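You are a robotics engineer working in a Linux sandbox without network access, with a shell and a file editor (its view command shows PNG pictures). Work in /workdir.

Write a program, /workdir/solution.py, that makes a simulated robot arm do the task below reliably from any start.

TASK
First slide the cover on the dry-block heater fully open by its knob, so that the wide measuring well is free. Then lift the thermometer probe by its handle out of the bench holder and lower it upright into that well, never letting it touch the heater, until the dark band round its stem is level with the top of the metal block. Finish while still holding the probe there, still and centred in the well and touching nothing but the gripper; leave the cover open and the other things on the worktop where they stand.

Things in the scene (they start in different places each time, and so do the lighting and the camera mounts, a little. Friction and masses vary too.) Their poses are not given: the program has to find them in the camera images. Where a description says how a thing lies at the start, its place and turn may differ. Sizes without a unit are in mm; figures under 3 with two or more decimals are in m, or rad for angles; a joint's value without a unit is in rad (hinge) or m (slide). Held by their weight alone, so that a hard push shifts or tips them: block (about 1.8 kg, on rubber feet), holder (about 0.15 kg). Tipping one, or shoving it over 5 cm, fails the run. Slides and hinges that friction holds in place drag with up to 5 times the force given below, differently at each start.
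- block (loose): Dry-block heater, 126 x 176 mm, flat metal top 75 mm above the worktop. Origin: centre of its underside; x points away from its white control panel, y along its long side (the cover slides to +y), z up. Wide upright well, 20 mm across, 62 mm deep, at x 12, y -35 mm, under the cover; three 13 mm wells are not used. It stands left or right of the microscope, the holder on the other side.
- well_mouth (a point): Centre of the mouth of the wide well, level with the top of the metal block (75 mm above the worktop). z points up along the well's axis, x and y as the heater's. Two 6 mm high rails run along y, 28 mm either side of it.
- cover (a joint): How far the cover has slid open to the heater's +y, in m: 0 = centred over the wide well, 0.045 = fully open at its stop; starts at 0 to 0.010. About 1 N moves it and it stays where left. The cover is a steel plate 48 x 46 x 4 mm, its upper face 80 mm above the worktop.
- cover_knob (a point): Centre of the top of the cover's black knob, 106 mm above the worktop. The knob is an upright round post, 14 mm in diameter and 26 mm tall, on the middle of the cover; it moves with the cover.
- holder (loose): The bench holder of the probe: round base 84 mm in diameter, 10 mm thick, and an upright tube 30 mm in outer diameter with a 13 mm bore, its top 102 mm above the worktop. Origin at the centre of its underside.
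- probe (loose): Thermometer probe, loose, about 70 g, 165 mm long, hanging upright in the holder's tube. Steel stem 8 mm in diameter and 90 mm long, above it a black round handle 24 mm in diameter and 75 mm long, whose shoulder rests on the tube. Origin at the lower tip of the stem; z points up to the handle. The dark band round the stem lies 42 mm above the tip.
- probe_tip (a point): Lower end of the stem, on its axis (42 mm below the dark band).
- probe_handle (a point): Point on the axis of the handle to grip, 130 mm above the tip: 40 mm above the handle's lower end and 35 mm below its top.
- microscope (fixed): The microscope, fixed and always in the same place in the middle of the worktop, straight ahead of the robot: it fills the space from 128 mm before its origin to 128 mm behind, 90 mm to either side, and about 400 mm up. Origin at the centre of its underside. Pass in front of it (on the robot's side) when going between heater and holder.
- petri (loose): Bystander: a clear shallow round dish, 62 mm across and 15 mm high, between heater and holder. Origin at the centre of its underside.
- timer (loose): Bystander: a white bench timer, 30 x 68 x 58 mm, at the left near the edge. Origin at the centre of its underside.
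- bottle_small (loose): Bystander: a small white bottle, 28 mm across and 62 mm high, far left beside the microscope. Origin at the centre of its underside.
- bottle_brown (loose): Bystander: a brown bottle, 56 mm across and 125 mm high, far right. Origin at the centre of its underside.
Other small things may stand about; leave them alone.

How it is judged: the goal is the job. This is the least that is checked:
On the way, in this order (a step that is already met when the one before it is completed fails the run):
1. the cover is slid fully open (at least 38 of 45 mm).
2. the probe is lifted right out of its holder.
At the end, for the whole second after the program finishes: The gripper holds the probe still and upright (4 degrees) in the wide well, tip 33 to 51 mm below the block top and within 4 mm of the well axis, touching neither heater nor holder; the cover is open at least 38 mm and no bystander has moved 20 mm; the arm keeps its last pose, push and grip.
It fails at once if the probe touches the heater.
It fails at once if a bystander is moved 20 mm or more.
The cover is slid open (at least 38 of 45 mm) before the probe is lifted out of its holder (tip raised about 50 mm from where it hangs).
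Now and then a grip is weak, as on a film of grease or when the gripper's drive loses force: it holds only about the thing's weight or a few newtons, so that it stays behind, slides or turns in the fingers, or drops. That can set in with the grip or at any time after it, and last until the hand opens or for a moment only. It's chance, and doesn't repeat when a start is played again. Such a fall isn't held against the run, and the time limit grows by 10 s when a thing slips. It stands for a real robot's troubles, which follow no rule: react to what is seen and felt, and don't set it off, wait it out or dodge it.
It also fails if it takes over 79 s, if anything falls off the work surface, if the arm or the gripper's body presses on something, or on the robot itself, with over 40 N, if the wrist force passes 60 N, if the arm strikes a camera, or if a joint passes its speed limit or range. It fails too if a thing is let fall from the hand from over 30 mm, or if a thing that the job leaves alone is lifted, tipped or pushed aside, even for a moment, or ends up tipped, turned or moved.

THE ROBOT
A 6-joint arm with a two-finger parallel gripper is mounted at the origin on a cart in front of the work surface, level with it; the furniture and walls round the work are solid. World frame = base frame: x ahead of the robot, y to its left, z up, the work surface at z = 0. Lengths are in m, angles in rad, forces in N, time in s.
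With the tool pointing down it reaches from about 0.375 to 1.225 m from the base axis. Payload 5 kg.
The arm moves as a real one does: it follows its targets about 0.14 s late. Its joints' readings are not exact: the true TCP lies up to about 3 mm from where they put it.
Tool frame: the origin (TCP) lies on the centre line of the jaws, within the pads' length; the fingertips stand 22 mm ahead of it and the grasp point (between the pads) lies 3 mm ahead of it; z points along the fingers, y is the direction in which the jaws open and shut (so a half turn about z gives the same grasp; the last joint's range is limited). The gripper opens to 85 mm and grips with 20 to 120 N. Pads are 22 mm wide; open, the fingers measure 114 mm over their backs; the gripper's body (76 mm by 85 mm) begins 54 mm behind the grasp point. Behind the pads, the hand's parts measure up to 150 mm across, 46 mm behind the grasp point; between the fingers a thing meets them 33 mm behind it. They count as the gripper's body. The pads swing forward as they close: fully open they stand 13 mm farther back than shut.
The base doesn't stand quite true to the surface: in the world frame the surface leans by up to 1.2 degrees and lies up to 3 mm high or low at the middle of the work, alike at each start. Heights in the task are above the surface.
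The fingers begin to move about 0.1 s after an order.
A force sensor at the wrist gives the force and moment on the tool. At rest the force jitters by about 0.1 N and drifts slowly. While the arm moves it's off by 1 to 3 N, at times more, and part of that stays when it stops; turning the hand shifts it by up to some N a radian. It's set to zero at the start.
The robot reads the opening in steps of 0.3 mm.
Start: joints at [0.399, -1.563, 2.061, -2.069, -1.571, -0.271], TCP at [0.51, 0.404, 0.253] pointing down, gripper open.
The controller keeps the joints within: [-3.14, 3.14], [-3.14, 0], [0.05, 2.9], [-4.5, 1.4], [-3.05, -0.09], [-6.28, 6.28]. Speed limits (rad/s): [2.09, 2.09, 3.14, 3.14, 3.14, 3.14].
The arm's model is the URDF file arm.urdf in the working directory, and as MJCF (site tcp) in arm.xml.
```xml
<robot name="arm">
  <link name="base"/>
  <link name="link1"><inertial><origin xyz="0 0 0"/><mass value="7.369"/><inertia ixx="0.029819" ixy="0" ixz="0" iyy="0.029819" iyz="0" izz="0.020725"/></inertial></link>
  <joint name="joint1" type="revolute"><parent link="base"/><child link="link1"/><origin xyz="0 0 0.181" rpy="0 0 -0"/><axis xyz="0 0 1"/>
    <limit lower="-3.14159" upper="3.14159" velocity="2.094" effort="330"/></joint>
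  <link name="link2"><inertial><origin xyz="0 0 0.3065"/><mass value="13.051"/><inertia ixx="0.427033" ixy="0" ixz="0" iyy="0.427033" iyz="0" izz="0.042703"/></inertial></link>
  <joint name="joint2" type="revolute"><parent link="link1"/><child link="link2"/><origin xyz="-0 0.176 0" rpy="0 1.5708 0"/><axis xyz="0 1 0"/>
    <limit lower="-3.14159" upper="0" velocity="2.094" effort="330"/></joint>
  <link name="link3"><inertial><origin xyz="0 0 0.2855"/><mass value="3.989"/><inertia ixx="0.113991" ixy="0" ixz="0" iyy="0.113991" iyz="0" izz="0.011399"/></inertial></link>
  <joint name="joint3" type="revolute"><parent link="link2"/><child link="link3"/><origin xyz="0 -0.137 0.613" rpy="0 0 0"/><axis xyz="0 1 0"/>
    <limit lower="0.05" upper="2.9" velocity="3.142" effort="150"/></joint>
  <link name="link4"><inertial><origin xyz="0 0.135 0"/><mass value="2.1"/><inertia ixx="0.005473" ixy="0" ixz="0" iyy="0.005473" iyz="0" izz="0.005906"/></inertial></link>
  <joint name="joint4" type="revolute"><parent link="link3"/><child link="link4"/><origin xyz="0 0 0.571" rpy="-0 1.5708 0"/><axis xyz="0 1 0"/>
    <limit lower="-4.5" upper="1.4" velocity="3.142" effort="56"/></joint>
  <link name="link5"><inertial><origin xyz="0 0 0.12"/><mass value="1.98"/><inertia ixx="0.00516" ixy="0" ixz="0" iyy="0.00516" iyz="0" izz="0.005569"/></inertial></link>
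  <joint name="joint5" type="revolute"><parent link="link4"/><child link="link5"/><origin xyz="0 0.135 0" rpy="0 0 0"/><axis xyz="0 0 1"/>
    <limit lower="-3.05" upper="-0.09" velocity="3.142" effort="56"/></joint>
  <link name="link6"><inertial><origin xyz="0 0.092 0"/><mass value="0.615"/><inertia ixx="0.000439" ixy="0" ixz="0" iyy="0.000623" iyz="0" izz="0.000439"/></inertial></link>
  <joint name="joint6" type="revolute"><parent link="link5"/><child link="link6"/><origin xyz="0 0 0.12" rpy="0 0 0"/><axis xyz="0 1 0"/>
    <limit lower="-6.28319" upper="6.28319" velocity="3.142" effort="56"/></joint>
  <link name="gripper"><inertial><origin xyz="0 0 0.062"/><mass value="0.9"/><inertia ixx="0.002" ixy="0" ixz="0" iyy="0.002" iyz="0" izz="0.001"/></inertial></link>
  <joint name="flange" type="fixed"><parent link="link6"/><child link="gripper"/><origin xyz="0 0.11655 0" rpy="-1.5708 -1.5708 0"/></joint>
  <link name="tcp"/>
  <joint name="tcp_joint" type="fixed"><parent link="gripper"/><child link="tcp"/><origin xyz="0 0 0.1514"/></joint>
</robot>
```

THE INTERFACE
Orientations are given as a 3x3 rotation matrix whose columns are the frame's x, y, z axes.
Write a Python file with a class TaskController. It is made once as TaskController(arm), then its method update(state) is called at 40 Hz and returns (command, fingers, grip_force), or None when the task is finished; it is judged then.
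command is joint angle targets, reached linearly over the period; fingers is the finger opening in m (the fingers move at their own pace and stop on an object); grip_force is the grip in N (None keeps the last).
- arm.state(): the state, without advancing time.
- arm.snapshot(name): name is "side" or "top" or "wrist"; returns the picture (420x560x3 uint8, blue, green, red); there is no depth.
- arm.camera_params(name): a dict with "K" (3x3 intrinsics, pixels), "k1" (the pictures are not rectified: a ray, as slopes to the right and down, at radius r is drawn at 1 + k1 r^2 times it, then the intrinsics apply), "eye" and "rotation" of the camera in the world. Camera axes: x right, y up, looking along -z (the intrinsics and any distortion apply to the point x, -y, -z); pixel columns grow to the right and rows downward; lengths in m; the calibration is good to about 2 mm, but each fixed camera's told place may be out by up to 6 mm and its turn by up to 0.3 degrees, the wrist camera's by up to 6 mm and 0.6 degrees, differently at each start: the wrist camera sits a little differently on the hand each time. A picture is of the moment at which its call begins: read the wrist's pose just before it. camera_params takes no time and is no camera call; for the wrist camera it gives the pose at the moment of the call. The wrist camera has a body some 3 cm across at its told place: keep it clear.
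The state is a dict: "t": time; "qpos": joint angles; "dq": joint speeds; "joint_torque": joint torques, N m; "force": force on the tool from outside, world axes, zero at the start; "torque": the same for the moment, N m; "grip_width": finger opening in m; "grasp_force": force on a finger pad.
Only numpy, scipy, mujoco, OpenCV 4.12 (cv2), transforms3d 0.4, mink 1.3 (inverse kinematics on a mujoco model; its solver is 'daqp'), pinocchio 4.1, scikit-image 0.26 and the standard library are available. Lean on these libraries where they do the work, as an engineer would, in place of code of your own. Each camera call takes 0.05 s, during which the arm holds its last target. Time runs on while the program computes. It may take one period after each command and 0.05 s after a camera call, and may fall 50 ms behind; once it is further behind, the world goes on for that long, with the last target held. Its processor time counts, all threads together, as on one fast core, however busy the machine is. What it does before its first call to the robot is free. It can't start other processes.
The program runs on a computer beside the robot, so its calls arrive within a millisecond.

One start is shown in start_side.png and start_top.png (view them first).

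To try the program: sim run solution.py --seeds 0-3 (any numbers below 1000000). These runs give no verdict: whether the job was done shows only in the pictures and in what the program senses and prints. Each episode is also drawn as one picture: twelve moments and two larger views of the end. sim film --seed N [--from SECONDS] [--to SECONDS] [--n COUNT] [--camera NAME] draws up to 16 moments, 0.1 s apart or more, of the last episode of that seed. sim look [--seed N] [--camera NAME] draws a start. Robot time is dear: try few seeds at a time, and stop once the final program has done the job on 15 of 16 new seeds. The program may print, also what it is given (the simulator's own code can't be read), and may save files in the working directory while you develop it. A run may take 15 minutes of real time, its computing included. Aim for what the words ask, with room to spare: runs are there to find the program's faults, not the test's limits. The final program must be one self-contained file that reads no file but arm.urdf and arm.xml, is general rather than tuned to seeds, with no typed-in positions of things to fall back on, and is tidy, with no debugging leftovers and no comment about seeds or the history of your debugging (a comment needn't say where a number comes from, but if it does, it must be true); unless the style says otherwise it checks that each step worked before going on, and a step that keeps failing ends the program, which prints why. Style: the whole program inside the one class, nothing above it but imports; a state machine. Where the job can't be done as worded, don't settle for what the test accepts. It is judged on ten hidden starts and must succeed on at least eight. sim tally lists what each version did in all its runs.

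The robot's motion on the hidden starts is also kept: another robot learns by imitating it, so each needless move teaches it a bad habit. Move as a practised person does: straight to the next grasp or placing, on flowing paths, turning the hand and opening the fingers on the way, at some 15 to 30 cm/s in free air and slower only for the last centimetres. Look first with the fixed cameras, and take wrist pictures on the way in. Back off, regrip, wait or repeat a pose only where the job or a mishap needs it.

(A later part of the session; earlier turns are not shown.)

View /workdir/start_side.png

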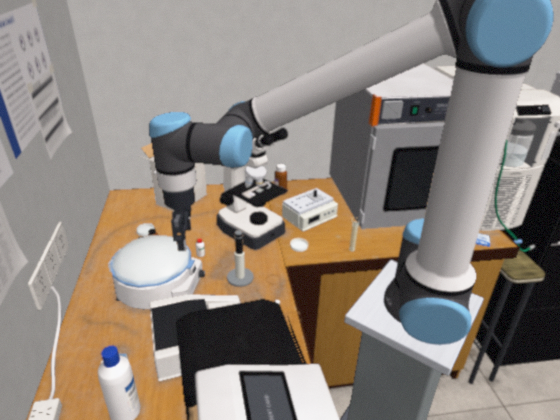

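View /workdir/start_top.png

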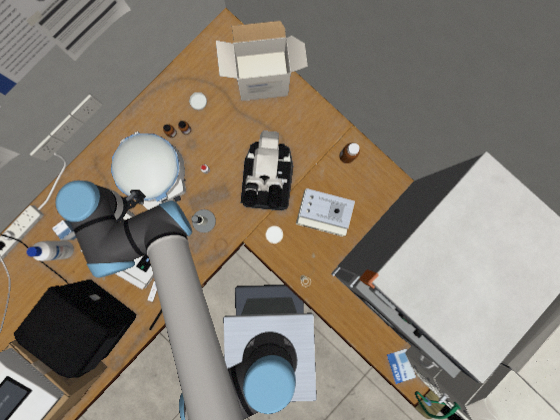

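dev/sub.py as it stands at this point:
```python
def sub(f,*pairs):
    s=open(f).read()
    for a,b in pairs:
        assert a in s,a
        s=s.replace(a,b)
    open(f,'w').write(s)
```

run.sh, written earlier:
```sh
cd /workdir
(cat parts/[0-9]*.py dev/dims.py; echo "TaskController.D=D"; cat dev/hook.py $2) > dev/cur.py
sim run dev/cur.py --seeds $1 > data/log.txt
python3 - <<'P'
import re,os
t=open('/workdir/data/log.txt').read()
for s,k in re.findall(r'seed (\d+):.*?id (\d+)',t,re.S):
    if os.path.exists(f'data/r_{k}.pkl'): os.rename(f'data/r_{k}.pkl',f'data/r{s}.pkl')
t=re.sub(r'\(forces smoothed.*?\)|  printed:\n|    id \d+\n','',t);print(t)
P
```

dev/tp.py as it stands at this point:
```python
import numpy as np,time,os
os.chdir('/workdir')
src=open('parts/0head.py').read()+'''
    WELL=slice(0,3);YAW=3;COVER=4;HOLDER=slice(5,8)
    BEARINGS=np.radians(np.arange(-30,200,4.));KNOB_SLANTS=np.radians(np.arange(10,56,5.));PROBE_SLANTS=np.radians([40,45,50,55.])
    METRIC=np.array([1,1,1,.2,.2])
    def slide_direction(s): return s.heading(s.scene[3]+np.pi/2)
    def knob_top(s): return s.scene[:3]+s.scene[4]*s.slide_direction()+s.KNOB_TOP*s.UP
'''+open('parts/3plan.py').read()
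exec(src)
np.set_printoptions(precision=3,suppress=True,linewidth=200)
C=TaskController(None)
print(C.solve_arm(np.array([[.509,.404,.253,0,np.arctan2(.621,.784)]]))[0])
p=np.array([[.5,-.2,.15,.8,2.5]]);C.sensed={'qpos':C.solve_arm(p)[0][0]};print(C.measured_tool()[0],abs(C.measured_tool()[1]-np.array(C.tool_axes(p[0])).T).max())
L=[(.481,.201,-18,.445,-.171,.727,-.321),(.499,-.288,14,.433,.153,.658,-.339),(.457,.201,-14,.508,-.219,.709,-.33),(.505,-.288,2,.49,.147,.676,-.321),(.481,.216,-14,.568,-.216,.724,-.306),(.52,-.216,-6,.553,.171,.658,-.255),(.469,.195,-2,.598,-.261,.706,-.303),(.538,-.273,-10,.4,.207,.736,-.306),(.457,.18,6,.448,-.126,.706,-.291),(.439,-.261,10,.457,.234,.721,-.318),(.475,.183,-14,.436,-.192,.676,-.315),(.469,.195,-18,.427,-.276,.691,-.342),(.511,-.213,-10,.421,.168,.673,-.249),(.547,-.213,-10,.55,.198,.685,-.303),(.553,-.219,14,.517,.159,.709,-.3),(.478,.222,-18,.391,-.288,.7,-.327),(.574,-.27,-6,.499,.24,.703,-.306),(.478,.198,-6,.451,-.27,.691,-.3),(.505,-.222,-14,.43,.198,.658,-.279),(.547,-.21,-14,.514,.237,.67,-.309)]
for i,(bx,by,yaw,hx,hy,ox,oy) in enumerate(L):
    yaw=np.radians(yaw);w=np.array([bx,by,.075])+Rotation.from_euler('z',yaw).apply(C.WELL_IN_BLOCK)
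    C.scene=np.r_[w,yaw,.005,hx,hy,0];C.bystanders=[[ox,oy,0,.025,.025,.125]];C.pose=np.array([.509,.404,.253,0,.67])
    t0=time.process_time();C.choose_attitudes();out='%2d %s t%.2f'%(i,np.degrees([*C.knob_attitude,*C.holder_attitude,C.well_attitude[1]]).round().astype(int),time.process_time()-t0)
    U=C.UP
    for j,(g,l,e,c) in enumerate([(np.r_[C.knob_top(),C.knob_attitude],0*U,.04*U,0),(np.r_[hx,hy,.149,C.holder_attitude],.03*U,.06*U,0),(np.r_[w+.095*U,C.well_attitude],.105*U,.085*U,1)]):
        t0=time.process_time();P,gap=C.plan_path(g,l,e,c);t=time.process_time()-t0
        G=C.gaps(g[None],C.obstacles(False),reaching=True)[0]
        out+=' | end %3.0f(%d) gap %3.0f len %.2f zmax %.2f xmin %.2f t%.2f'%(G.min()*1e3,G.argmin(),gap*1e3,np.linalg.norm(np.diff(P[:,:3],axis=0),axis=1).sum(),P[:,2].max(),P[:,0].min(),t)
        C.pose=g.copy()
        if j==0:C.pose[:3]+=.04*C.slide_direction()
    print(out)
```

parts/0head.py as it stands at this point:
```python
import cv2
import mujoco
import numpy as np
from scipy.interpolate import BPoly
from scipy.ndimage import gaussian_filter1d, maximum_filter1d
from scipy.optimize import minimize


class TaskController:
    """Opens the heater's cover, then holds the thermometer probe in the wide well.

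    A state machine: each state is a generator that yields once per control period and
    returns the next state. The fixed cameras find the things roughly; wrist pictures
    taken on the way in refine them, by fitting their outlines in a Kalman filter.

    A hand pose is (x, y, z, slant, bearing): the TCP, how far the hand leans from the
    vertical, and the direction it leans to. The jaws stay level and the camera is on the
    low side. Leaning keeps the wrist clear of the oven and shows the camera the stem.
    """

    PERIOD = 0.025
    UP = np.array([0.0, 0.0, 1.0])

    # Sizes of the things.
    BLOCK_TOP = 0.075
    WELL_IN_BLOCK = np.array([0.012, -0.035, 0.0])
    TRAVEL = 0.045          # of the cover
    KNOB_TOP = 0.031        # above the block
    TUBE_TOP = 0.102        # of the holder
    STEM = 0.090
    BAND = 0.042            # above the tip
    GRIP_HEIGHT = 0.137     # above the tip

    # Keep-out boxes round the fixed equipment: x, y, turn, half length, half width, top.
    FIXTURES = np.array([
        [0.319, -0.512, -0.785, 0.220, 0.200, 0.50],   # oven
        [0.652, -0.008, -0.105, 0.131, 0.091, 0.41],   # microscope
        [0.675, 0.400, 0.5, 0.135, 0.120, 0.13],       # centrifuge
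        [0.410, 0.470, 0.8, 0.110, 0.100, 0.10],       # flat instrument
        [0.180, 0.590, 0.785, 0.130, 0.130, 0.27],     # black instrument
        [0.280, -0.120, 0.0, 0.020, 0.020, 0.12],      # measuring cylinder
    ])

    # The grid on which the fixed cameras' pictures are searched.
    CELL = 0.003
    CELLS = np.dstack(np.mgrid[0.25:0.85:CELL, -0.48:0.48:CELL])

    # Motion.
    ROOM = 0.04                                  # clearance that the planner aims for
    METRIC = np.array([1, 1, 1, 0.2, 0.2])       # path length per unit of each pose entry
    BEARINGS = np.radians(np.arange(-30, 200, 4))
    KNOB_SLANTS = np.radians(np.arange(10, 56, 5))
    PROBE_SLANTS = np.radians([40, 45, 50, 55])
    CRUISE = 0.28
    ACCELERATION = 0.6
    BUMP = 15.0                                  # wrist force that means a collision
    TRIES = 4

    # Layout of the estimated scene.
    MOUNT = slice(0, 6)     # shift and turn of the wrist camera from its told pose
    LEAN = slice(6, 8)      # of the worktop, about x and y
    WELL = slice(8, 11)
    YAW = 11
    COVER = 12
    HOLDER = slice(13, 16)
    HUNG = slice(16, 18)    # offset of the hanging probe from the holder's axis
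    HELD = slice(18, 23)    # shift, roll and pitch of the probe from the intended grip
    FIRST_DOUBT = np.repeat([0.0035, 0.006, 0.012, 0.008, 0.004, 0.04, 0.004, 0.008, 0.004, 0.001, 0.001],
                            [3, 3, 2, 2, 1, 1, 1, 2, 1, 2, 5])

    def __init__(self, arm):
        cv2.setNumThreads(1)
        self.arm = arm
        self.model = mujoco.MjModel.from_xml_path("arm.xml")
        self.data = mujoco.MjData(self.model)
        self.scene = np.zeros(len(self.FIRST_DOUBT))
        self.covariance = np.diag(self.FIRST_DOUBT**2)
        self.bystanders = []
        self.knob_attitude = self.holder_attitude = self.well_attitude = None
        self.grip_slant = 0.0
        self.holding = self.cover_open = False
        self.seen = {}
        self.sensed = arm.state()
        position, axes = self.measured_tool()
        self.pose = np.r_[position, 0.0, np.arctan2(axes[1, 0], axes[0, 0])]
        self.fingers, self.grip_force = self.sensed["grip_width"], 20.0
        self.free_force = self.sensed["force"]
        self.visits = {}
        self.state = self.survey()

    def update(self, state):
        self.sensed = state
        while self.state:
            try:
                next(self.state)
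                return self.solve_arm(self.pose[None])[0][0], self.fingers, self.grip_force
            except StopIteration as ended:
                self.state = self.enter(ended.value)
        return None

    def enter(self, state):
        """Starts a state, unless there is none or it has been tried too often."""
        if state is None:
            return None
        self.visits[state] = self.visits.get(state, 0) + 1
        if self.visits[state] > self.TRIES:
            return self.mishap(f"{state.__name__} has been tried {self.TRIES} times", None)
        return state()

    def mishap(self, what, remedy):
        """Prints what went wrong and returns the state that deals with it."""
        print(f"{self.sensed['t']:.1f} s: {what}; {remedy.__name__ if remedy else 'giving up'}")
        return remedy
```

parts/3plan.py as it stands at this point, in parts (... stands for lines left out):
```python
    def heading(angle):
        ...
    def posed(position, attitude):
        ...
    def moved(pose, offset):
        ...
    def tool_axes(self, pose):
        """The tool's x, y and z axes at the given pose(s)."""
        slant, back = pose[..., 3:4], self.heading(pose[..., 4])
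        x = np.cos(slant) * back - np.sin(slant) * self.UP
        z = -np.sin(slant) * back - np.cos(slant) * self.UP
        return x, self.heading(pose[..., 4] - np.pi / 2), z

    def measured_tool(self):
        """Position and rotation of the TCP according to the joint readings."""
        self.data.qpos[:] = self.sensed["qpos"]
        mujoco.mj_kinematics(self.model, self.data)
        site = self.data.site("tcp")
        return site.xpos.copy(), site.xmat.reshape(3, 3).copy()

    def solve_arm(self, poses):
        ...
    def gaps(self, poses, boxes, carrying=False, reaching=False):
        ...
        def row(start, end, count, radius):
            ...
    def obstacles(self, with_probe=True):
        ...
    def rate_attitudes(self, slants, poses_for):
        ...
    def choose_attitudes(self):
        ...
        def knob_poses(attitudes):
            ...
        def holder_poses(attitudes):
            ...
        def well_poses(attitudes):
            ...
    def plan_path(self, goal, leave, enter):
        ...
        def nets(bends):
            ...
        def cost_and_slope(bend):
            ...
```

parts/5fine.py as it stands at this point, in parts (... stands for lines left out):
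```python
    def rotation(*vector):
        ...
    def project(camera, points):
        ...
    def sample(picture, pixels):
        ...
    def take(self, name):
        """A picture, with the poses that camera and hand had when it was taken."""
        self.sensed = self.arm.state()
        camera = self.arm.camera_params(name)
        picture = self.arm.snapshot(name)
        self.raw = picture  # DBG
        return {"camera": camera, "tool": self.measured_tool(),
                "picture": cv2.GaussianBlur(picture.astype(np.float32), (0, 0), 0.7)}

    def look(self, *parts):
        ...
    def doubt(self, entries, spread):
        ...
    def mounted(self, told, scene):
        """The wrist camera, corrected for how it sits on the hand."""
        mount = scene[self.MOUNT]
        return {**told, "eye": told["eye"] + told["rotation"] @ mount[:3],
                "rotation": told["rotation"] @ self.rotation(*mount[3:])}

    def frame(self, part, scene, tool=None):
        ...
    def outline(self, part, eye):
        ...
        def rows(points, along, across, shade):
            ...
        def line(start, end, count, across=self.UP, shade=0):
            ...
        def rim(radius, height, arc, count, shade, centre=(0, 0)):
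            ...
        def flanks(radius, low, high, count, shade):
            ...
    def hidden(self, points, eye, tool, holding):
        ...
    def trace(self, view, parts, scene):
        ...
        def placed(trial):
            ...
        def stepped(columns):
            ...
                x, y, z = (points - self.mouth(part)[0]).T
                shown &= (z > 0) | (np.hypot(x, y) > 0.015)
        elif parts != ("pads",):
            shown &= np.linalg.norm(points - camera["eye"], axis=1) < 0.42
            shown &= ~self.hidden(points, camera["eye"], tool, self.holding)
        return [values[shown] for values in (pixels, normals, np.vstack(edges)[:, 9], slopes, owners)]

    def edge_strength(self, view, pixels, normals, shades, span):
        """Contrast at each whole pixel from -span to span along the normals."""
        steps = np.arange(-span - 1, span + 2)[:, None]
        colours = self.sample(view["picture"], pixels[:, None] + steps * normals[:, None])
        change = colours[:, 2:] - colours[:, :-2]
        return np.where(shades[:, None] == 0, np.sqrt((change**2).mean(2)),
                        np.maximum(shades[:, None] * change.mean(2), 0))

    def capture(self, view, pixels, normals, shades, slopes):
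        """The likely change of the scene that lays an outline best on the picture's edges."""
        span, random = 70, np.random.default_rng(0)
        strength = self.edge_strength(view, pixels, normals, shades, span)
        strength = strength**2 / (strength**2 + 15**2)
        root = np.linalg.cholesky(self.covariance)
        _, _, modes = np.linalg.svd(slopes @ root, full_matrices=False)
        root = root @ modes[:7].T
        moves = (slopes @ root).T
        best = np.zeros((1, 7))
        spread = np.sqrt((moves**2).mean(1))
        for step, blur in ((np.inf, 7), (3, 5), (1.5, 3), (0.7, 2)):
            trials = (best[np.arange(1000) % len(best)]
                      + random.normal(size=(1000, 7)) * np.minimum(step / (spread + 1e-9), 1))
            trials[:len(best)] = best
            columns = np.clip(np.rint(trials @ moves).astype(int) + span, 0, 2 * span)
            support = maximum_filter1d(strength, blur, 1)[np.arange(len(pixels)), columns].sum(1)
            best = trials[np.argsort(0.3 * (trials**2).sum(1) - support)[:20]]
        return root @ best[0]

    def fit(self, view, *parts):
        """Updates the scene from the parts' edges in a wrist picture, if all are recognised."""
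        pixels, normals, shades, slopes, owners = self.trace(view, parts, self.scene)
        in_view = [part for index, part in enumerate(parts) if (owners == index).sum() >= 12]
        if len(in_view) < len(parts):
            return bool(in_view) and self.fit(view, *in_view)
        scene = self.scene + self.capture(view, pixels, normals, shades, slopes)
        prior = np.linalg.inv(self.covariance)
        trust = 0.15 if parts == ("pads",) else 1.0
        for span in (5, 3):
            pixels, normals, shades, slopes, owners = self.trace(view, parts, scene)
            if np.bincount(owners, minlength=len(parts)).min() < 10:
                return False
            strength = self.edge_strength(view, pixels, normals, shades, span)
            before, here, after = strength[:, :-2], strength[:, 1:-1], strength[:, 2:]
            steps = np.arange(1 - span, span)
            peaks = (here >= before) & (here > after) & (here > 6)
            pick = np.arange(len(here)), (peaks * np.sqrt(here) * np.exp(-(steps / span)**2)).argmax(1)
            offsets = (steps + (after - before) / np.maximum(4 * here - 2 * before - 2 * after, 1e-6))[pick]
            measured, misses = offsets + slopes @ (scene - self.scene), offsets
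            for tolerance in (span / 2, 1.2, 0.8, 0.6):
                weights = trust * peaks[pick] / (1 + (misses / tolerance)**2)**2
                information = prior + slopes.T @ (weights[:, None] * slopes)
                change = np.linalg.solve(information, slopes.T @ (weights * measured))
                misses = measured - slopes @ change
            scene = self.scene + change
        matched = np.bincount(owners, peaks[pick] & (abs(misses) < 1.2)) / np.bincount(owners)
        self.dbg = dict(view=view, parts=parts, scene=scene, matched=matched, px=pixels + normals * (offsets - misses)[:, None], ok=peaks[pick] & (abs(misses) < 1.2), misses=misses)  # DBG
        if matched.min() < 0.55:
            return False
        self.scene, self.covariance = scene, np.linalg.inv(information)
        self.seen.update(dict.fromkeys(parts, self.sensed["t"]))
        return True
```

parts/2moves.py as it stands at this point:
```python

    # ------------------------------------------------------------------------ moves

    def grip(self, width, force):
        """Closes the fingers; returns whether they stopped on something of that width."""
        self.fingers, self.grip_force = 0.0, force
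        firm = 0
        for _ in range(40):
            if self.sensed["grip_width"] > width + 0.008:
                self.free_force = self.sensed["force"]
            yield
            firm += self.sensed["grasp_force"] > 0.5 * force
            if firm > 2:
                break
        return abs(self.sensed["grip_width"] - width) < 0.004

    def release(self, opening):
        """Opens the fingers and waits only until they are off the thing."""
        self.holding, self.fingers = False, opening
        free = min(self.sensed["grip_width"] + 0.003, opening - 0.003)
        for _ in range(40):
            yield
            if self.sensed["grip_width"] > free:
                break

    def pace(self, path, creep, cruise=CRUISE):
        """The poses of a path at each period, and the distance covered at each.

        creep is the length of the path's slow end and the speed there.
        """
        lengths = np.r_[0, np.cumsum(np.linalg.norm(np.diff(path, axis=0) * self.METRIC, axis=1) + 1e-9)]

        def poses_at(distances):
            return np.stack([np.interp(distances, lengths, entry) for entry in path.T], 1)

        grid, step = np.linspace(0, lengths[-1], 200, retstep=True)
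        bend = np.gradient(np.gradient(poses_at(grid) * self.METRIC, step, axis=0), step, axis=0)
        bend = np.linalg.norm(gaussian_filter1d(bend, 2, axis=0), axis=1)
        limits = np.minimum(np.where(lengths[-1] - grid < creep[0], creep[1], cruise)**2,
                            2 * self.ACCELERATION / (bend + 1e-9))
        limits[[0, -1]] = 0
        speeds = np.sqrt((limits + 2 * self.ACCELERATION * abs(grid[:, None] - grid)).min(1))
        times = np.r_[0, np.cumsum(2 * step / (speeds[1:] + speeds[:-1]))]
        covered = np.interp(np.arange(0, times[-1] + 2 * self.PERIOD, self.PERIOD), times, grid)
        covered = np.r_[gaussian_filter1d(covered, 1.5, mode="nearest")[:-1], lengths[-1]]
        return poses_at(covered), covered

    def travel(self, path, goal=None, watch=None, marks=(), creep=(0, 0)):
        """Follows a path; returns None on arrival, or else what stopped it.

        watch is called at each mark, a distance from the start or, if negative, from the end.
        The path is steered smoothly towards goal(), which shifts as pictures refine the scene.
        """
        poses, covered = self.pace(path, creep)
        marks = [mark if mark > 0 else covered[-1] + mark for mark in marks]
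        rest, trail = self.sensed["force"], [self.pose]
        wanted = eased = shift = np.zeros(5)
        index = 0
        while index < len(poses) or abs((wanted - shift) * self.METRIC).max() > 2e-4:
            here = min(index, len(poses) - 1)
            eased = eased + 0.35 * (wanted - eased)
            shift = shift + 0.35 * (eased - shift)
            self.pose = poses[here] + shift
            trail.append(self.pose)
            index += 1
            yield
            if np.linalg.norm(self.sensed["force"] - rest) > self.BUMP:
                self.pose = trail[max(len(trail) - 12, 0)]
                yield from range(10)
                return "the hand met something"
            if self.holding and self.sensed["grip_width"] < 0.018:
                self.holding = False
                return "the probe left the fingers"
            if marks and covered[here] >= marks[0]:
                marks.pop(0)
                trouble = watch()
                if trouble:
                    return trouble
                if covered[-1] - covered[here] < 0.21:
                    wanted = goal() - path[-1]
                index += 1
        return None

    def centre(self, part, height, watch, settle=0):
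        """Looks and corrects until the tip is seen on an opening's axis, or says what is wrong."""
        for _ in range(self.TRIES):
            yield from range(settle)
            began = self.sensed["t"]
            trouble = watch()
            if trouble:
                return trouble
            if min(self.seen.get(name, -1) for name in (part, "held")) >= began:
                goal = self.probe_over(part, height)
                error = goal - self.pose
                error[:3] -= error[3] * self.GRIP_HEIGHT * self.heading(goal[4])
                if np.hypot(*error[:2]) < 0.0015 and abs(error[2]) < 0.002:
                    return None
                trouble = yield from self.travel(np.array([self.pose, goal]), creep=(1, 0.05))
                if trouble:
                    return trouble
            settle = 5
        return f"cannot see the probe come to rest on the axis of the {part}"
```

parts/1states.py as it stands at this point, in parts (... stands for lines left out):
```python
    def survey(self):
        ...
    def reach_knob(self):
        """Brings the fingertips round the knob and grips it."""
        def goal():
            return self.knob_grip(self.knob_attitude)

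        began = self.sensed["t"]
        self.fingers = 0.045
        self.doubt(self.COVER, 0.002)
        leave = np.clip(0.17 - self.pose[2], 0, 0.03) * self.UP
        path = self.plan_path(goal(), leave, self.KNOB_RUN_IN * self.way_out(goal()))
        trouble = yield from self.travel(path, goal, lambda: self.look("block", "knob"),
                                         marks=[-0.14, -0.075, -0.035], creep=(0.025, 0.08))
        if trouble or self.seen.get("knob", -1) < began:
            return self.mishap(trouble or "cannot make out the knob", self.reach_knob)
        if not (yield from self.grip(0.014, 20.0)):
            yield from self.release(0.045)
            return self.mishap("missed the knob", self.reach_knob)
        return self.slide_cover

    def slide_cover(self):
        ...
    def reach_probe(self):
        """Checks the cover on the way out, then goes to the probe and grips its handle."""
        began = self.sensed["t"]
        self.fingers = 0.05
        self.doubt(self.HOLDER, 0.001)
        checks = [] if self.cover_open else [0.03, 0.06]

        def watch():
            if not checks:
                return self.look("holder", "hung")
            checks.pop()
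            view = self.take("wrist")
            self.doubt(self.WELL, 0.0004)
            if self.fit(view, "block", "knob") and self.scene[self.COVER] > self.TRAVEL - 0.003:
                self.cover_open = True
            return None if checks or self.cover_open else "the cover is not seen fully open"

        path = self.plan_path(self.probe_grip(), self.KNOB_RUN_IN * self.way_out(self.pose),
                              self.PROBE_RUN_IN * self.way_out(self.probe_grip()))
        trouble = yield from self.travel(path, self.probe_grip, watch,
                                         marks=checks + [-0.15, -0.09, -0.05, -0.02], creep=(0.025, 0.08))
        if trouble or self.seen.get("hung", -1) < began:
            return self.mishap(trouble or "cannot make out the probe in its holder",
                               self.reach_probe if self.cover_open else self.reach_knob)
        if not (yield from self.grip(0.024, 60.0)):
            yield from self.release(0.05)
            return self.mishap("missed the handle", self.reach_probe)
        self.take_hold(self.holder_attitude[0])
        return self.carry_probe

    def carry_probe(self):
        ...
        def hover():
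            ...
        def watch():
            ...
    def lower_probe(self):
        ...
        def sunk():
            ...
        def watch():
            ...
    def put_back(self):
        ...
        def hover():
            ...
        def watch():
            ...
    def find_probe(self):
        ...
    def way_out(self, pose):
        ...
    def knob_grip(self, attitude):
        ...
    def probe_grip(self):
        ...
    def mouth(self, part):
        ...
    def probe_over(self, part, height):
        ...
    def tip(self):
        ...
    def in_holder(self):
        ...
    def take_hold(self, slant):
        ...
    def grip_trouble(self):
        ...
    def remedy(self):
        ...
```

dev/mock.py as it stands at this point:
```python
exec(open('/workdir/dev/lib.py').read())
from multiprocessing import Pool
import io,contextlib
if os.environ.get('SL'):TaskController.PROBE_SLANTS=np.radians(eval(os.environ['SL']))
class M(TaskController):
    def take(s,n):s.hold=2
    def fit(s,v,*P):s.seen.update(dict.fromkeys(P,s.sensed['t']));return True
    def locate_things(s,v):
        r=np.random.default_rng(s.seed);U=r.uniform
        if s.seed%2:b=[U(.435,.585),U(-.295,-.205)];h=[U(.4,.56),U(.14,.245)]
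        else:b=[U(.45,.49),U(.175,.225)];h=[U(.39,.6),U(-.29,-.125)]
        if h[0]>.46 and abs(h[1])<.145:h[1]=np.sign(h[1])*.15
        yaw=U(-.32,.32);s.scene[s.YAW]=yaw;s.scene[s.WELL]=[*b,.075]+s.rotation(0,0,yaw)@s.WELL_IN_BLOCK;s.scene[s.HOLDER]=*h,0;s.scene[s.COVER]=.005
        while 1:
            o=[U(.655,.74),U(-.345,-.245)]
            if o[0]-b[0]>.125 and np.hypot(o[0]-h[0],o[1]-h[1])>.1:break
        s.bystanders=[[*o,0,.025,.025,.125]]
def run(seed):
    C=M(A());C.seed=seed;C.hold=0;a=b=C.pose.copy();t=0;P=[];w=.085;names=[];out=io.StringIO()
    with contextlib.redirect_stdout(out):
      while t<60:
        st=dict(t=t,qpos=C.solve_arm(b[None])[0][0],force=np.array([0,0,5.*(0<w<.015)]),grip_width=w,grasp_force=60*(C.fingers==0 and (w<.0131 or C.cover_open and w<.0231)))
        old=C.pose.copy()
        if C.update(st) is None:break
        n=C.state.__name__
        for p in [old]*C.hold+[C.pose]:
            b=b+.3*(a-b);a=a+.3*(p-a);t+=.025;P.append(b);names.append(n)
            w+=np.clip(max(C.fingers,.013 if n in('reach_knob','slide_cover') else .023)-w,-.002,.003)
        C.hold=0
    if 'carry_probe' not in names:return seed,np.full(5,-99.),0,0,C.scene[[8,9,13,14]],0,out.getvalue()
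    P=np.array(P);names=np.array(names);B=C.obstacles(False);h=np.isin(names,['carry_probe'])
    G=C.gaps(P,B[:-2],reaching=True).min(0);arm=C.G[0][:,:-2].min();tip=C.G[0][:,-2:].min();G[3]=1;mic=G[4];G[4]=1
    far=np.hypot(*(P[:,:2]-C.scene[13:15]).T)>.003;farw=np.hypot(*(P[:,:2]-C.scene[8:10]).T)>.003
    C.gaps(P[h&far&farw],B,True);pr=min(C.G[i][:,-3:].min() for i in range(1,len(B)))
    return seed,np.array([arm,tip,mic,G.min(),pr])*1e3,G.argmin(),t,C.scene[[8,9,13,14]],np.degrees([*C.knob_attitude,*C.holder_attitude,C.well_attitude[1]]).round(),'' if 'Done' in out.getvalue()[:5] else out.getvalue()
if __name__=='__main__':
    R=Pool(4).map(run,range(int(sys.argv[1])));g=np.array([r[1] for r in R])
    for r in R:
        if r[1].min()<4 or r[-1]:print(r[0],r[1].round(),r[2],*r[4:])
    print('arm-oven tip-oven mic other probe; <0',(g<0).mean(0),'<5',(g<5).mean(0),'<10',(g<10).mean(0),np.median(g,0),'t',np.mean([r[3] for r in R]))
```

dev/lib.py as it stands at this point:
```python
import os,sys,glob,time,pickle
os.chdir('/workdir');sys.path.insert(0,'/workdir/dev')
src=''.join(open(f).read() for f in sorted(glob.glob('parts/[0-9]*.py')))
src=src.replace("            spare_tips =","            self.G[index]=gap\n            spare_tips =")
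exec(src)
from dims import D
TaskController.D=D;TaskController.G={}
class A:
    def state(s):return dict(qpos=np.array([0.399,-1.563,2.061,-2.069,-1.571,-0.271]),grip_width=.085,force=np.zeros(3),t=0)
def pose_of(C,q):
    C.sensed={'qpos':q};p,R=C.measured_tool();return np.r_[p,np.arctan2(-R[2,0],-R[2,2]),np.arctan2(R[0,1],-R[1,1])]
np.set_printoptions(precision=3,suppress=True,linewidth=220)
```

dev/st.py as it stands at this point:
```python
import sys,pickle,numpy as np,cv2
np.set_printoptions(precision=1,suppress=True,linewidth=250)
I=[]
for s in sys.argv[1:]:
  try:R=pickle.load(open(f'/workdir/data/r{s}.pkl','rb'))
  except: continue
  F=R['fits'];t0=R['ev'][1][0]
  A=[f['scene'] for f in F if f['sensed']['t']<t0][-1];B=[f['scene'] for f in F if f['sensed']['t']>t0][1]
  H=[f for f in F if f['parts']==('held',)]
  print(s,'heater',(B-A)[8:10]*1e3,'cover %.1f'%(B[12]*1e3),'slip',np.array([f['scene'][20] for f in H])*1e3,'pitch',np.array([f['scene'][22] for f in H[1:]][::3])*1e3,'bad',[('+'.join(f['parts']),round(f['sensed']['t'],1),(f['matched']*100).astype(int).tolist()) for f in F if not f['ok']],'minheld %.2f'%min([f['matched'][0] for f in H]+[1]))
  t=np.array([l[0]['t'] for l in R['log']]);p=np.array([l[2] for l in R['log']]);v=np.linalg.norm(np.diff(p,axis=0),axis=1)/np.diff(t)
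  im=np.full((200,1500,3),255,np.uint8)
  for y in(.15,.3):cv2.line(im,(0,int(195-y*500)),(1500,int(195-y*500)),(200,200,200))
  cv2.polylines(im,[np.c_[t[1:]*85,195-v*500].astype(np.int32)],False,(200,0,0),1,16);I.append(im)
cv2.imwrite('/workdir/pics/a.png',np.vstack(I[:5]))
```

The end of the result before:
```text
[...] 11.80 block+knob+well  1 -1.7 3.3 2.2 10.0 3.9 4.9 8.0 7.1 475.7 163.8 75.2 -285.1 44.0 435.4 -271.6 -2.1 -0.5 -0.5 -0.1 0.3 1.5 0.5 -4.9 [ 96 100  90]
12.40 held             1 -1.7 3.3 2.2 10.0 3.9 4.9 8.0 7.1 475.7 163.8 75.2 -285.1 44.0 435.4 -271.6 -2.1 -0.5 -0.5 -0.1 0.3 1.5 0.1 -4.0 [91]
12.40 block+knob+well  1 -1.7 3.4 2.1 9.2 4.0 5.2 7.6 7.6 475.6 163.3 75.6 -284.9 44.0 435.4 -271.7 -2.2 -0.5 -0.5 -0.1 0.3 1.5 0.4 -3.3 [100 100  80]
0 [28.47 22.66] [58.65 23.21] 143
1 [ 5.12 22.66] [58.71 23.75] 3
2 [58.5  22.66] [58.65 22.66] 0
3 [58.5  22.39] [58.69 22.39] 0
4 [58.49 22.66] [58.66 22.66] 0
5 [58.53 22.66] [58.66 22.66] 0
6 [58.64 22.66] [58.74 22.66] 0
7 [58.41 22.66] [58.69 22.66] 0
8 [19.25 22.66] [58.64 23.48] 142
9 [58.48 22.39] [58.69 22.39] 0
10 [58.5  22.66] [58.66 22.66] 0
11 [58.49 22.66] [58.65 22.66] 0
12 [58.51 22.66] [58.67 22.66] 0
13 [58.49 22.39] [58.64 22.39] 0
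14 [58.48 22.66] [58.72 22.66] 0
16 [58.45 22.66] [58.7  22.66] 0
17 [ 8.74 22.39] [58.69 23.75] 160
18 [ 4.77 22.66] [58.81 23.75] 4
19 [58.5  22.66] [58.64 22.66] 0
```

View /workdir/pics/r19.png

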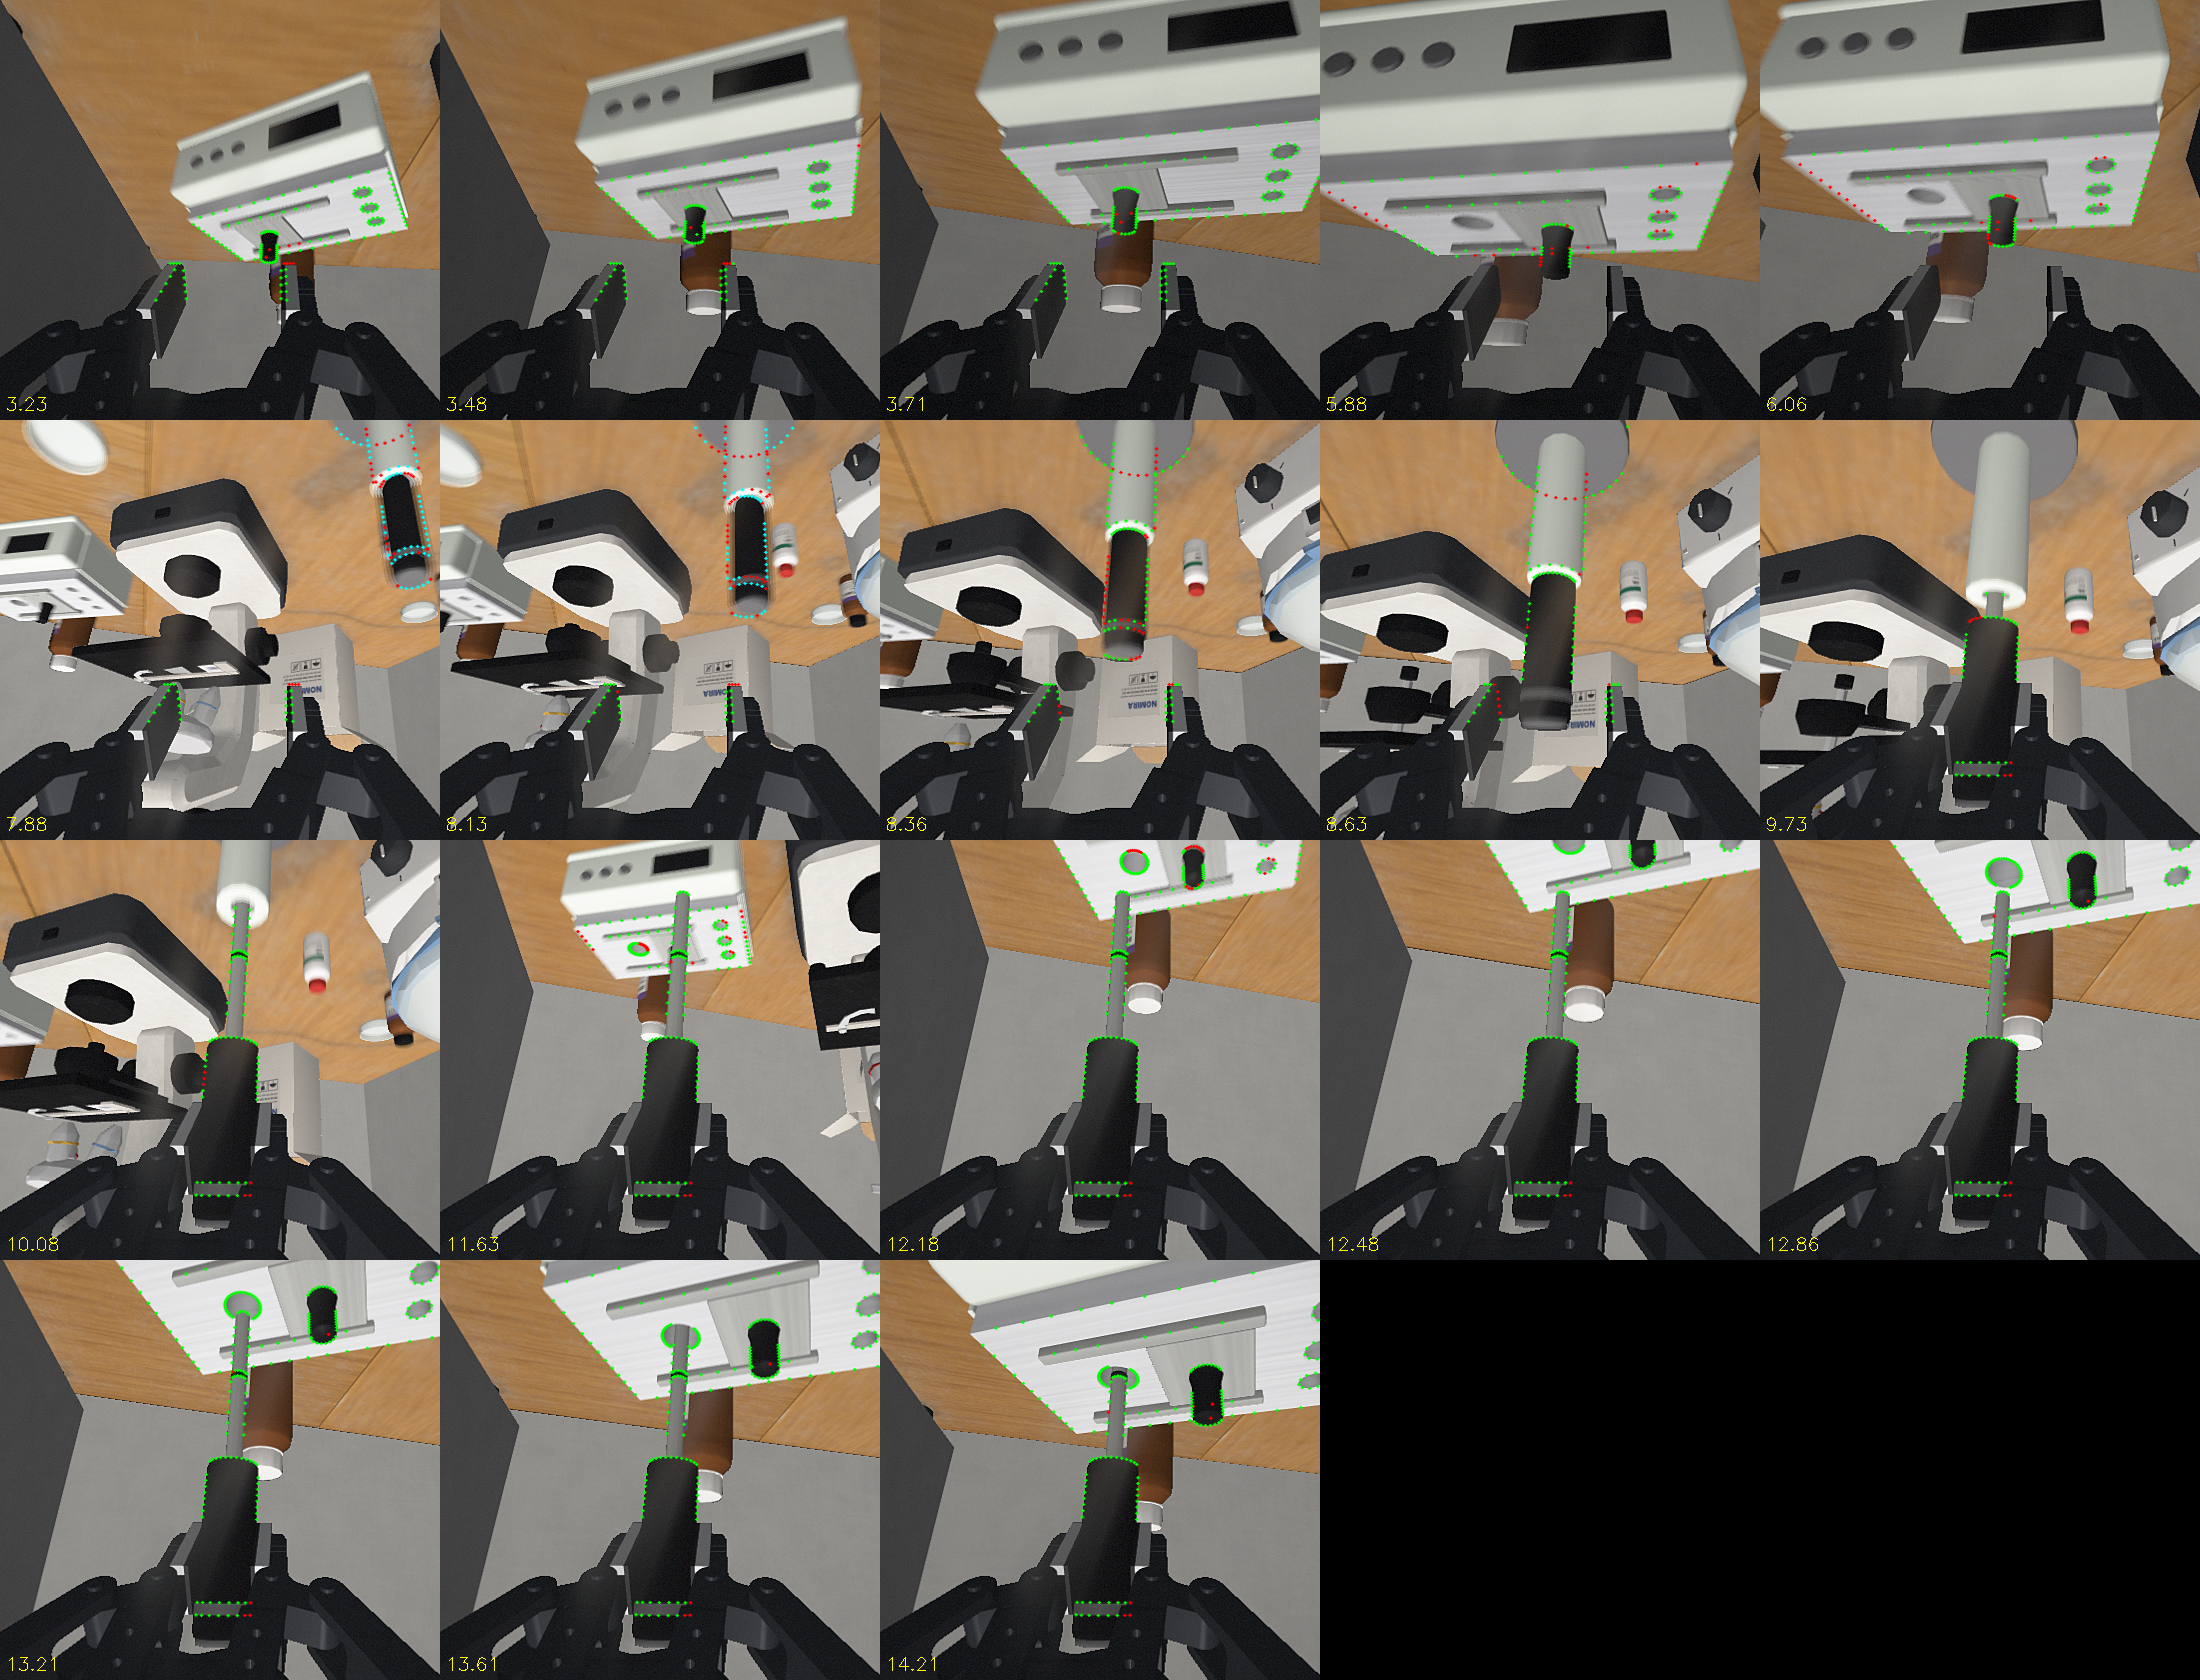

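```bash
cd /workdir; python3 - <<'E'
import sys;sys.path.insert(0,'dev')
from sub import sub
sub('parts/0head.py',("""    FIRST_DOUBT = np.repeat([0.0035, 0.006, 0.012, 0.008, 0.004, 0.04, 0.004, 0.008, 0.004, 0.001, 0.001],
                            [3, 3, 2, 2, 1, 1, 1, 2, 1, 2, 5])
""","""    DELAY = 23              # half the wrist camera's exposure time
    FIRST_DOUBT = np.r_[[0.0035] * 3, [0.006] * 3, 0.012, 0.012, 0.008, 0.008, 0.004, 0.04, 0.004,
                        0.008, 0.008, 0.004, [0.001] * 7, 0.008]
"""))
sub('parts/3plan.py',('''    def measured_tool(self):
        """Position and rotation of the TCP according to the joint readings."""
        self.data.qpos[:] = self.sensed["qpos"]''','''    def measured_tool(self, ago=0.0):
        """Position and rotation of the TCP by the joint readings, now or a moment ago."""
        self.data.qpos[:] = self.sensed["qpos"] - ago * self.sensed["dq"]'''))
sub('parts/5fine.py',('''        return {"camera": camera, "tool": self.measured_tool(),
''','''        tool, earlier = self.measured_tool(), self.measured_tool(ago=0.01)
        turn = earlier[1] @ tool[1].T
        shift = earlier[0] + turn @ (camera["eye"] - tool[0]) - camera["eye"]
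        wake = (np.array([shift, cv2.Rodrigues(turn)[0].ravel()]) @ camera["rotation"]).ravel() / 0.01
        return {"camera": {**camera, "wake": wake}, "tool": tool,
'''),('''"""A picture, with the poses that camera and hand had when it was taken."""''','''"""A picture, with the poses that camera and hand had when it was taken.

        The wrist camera's wake is its reversed velocity and spin, in its own axes.
        """'''),
("mount = scene[self.MOUNT]","mount = scene[self.MOUNT] + scene[self.DELAY] * told[\"wake\"]"),("corrected for how it sits on the hand.","corrected for how it sits on the hand and for its exposure time."),
("edge_strength(self, view, pixels, normals, shades, span):","edge_strength(self, view, pixels, normals, shades, span, smear=0.0):"),
("steps = np.arange(-span - 1, span + 2)[:, None]","steps = np.arange(-span - 5, span + 6)[:, None]"),
("        change = colours[:, 2:]","        colours = gaussian_filter1d(colours, np.clip(smear / 2, 0.1, 2), axis=1)[:, 4:-4]\n        change = colours[:, 2:]"),
("""            strength = self.edge_strength(view, pixels, normals, shades, span)
            before""","""            smears = abs(slopes[:, self.DELAY] * scene[self.DELAY])
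            slack = np.hypot(1, smears / 2)
            strength = self.edge_strength(view, pixels, normals, shades, span, smears.mean())
            before"""),
("(1 + (misses / tolerance)**2)**2","(slack * (1 + (misses / tolerance / slack)**2))**2"),("abs(misses) < 1.2","abs(misses) < 1.2 * slack"))
sub('parts/2moves.py',("""            here = min(index, len(poses) - 1)
""","""            # A picture holds the arm's target for two periods: skip one before it and one after.
            looking = bool(marks) and covered[min(index, len(poses) - 1)] >= marks[0]
            here = min(index + looking, len(poses) - 1)
"""),("""            index += 1
            yield""","""            index += 1 + 2 * looking
            yield"""),("""            if marks and covered[here] >= marks[0]:
""","""            if looking:
"""),("""path[-1]
                index += 1
""","""path[-1]
"""))
sub('parts/0head.py',("""        while self.state:""","""        if self.holding and state["grasp_force"] < 0.6 * self.grip_force:
            self.grip_force = 120.0
        while self.state:"""))
sub('parts/1states.py',("marks=[-0.14, -0.075, -0.035]","marks=[-0.12, -0.06, -0.025, -0.005]"),("[-0.15, -0.09, -0.05, -0.02]","[-0.13, -0.07, -0.03, -0.005]"))
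sub('dev/lib.py',("grip_width=.085","dq=0,grasp_force=0,grip_width=.085"),("{'qpos':q}","{'qpos':q,'dq':0}"))
sub('dev/mock.py',("dict(t=t,","dict(t=t,dq=0,"),("grasp_force=60*","grasp_force=120*"))
sub('dev/st.py',("  t=np.array([l","""  t1=[t for t,n in R['ev'] if n=='carry_probe']
  if t1:
    g=np.array([(l[0]['t']-t1[0],l[0]['grasp_force']) for l in R['log'] if l[0]['t']>t1[0]-.03]);k=np.r_[True,abs(np.diff(g[:,1]))>2];print('    delay %.1f'%(R['scene'][23]*1e3),'grip',' '.join('%.2f:%.0f'%tuple(x) for x in g[k]))
  t=np.array([l"""))
E
bash dev/run.sh 11,15,19,20-26 | grep -v drawn;  python3 dev/st.py 11 15 $(seq 19 26)
```

```text
seed 11: ran (12.58 s, 0.13 s of it while the program computed)
  peaks : {'wrist_N': 9.17, 'joint_speed': 0.37}
    Done: tip 41.8 mm deep, 0.8 mm from the well's centre
    [(0.0, 'reach_knob'), (2.38, 'slide_cover'), (3.41, 'reach_probe'), (6.83, 'carry_probe'), (9.93, 'lower_probe'), (11.23, None)] [20. 66. 40. 86. 86.]
seed 15: ran (14.37 s, 0.15 s of it while the program computed)
  peaks : {'wrist_N': 11.7, 'joint_speed': 0.35}
    Done: tip 42.3 mm deep, 0.3 mm from the well's centre
    [(0.0, 'reach_knob'), (2.33, 'slide_cover'), (3.27, 'reach_probe'), (7.8, 'carry_probe'), (11.72, 'lower_probe'), (13.03, None)] [10. 38. 50. 30. 78.]
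seed 19: ran (14.8 s, 0.17 s of it while the program computed)
  peaks : {'wrist_N': 7.3, 'joint_speed': 0.61}
    Done: tip 42.5 mm deep, 0.8 mm from the well's centre
    [(0.0, 'reach_knob'), (4.38, 'slide_cover'), (5.35, 'reach_probe'), (8.8, 'carry_probe'), (12.12, 'lower_probe'), (13.45, None)] [ 45. 154.  55. 166. 150.]
seed 20: ran (13.81 s, 0.16 s of it while the program computed)
  peaks : {'wrist_N': 7.57, 'joint_speed': 0.44}
    Done: tip 41.9 mm deep, 0.2 mm from the well's centre
    [(0.0, 'reach_knob'), (3.93, 'slide_cover'), (4.98, 'reach_probe'), (8.11, 'carry_probe'), (11.13, 'lower_probe'), (12.46, None)] [ 30. 110.  40. 102. 106.]
seed 21: ran (12.38 s, 0.16 s of it while the program computed)
  peaks : {'wrist_N': 9.14, 'joint_speed': 0.52}
    Done: tip 41.9 mm deep, 0.7 mm from the well's centre
    [(0.0, 'reach_knob'), (2.36, 'slide_cover'), (3.36, 'reach_probe'), (6.83, 'carry_probe'), (9.73, 'lower_probe'), (11.03, None)] [ 15.  74.  40. 142. 142.]
seed 22: ran (13.89 s, 0.14 s of it while the program computed)
  peaks : {'wrist_N': 7.44, 'joint_speed': 0.42}
    Done: tip 41.8 mm deep, 0.4 mm from the well's centre
    [(0.0, 'reach_knob'), (3.77, 'slide_cover'), (4.79, 'reach_probe'), (8.07, 'carry_probe'), (11.24, 'lower_probe'), (12.54, None)] [ 30.  94.  40. 102. 102.]
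seed 23: ran (12.89 s, 0.14 s of it while the program computed)
  peaks : {'wrist_N': 11.27, 'joint_speed': 0.44}
    Done: tip 41.7 mm deep, 0.4 mm from the well's centre
    [(0.0, 'reach_knob'), (2.34, 'slide_cover'), (3.34, 'reach_probe'), (7.02, 'carry_probe'), (10.22, 'lower_probe'), (11.54, None)] [20. 70. 40. 74. 74.]
seed 24: ran (16.06 s, 0.18 s of it while the program computed)
  peaks : {'wrist_N': 8.27, 'joint_speed': 0.42}
    Done: tip 41.8 mm deep, 0.5 mm from the well's centre
    [(0.0, 'reach_knob'), (4.61, 'slide_cover'), (5.63, 'reach_probe'), (9.76, 'carry_probe'), (13.38, 'lower_probe'), (14.71, None)] [30.  2. 40. 74. 14.]
seed 25: ran (14.11 s, 0.23 s of it while the program computed)
  peaks : {'wrist_N': 9.3, 'joint_speed': 0.41}
    Done: tip 41.7 mm deep, 0.6 mm from the well's centre
    [(0.0, 'reach_knob'), (2.46, 'slide_cover'), (3.41, 'reach_probe'), (7.68, 'carry_probe'), (11.46, 'lower_probe'), (12.76, None)] [25. 70. 50. 34. 74.]
seed 26: ran (17.48 s, 0.16 s of it while the program computed)
  peaks : {'wrist_N': 7.49, 'joint_speed': 0.61}
    7.6 s: the probe slipped 7 mm and 0 degrees; put_back
    Done: tip 42.4 mm deep, 0.9 mm from the well's centre
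    [(0.0, 'reach_knob'), (2.56, 'slide_cover'), (3.51, 'reach_probe'), (6.91, 'carry_probe'), (7.61, 'put_back'), (8.93, 'reach_probe'), (11.88, 'carry_probe'), (14.81, 'lower_probe'), (16.13, None)] [ 30.  94.  40. 146. 146.]
10 run

11 heater [0.  0.8] cover 44.6 slip [-0.1 -0.7  1.   1.5  1.4  0.9  1.   1.   0.9] pitch [-0.4 -5.3 -3.4] bad [('pads', 6.1, [35]), ('pads', 6.4, [42])] minheld 0.95
    delay 4.0 grip -0.02:58 0.20:32 0.23:23 0.25:20
15 heater [-0.3  0.4] cover 44.7 slip [-0.9 -1.4  0.1  0.3 -0.2 -0.5 -0.4 -0.4 -0.6] pitch [9.1 7.  9. ] bad [('block+knob', 1.3, [95, 35])] minheld 0.82
    delay 3.5 grip -0.02:58
19 heater [-0.4  0.6] cover 44.9 slip [-0.8 -1.6  0.1  0.5  0.7  0.5  0.5  0.5  0.3] pitch [ 2.2 -1.8  0.8] bad [('pads', 7.5, [7]), ('pads', 7.8, [0]), ('pads', 8.0, [53])] minheld 0.89
    delay 3.5 grip -0.03:58
20 heater [-0.1  0.6] cover 45.0 slip [-0.  -0.1 -0.2 -0.2 -0.2 -0.2 -0.3 -0.3 -0.2] pitch [2.1 1.  0.7] bad [] minheld 0.86
    delay -0.1 grip -0.03:58
21 heater [-0.2  0.4] cover 44.9 slip [ 0.5  0.6  0.2  0.1 -0.   0.  -0.  -0.1 -0. ] pitch [2.1 1.  0.6] bad [] minheld 0.84
    delay -0.4 grip -0.02:59
22 heater [-0.1  0.7] cover 44.9 slip [ 0.1  0.1 -0.  -0.1 -0.2 -0.2 -0.2 -0.2 -0.2] pitch [ 1.  -0.6 -1.5] bad [] minheld 0.91
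    delay -0.4 grip -0.03:58
23 heater [-0.2  0.4] cover 45.0 slip [ 0.  -0.  -0.  -0.  -0.1 -0.1 -0.  -0.  -0. ] pitch [ 2.  -0.1  1.5] bad [] minheld 0.94
    delay 0.1 grip -0.03:58
24 heater [-0.1  0.8] cover 44.9 slip [-0.1 -0.2 -0.2 -0.3 -0.3 -0.3 -0.3 -0.3 -0.3] pitch [ 3.   0.6 -1. ] bad [] minheld 0.85
    delay -0.0 grip -0.03:58
25 heater [-0.5  0.5] cover 45.0 slip [0.3 0.5 0.1 0.1 0.1 0.2 0.2 0.1 0.2] pitch [3.5 1.4 4. ] bad [] minheld 0.85
    delay -0.5 grip -0.02:58
26 heater [-0.7  0.8] cover 44.1 slip [-1.  -7.3 -1.5 -2.4 -0.2  0.2  0.2 -0.1 -0.1 -0.1 -0.3] pitch [ 1.2 -0.1 -6.6 -6.6] bad [('pads', 5.7, [28]), ('pads', 5.9, [50]), ('pads', 6.2, [50]), ('pads', 10.9, [53])] minheld 0.76
    delay 4.5 grip -0.03:58 0.45:32 0.47:14 0.50:9 0.60:117 2.00:0 4.90:22 4.92:58
```

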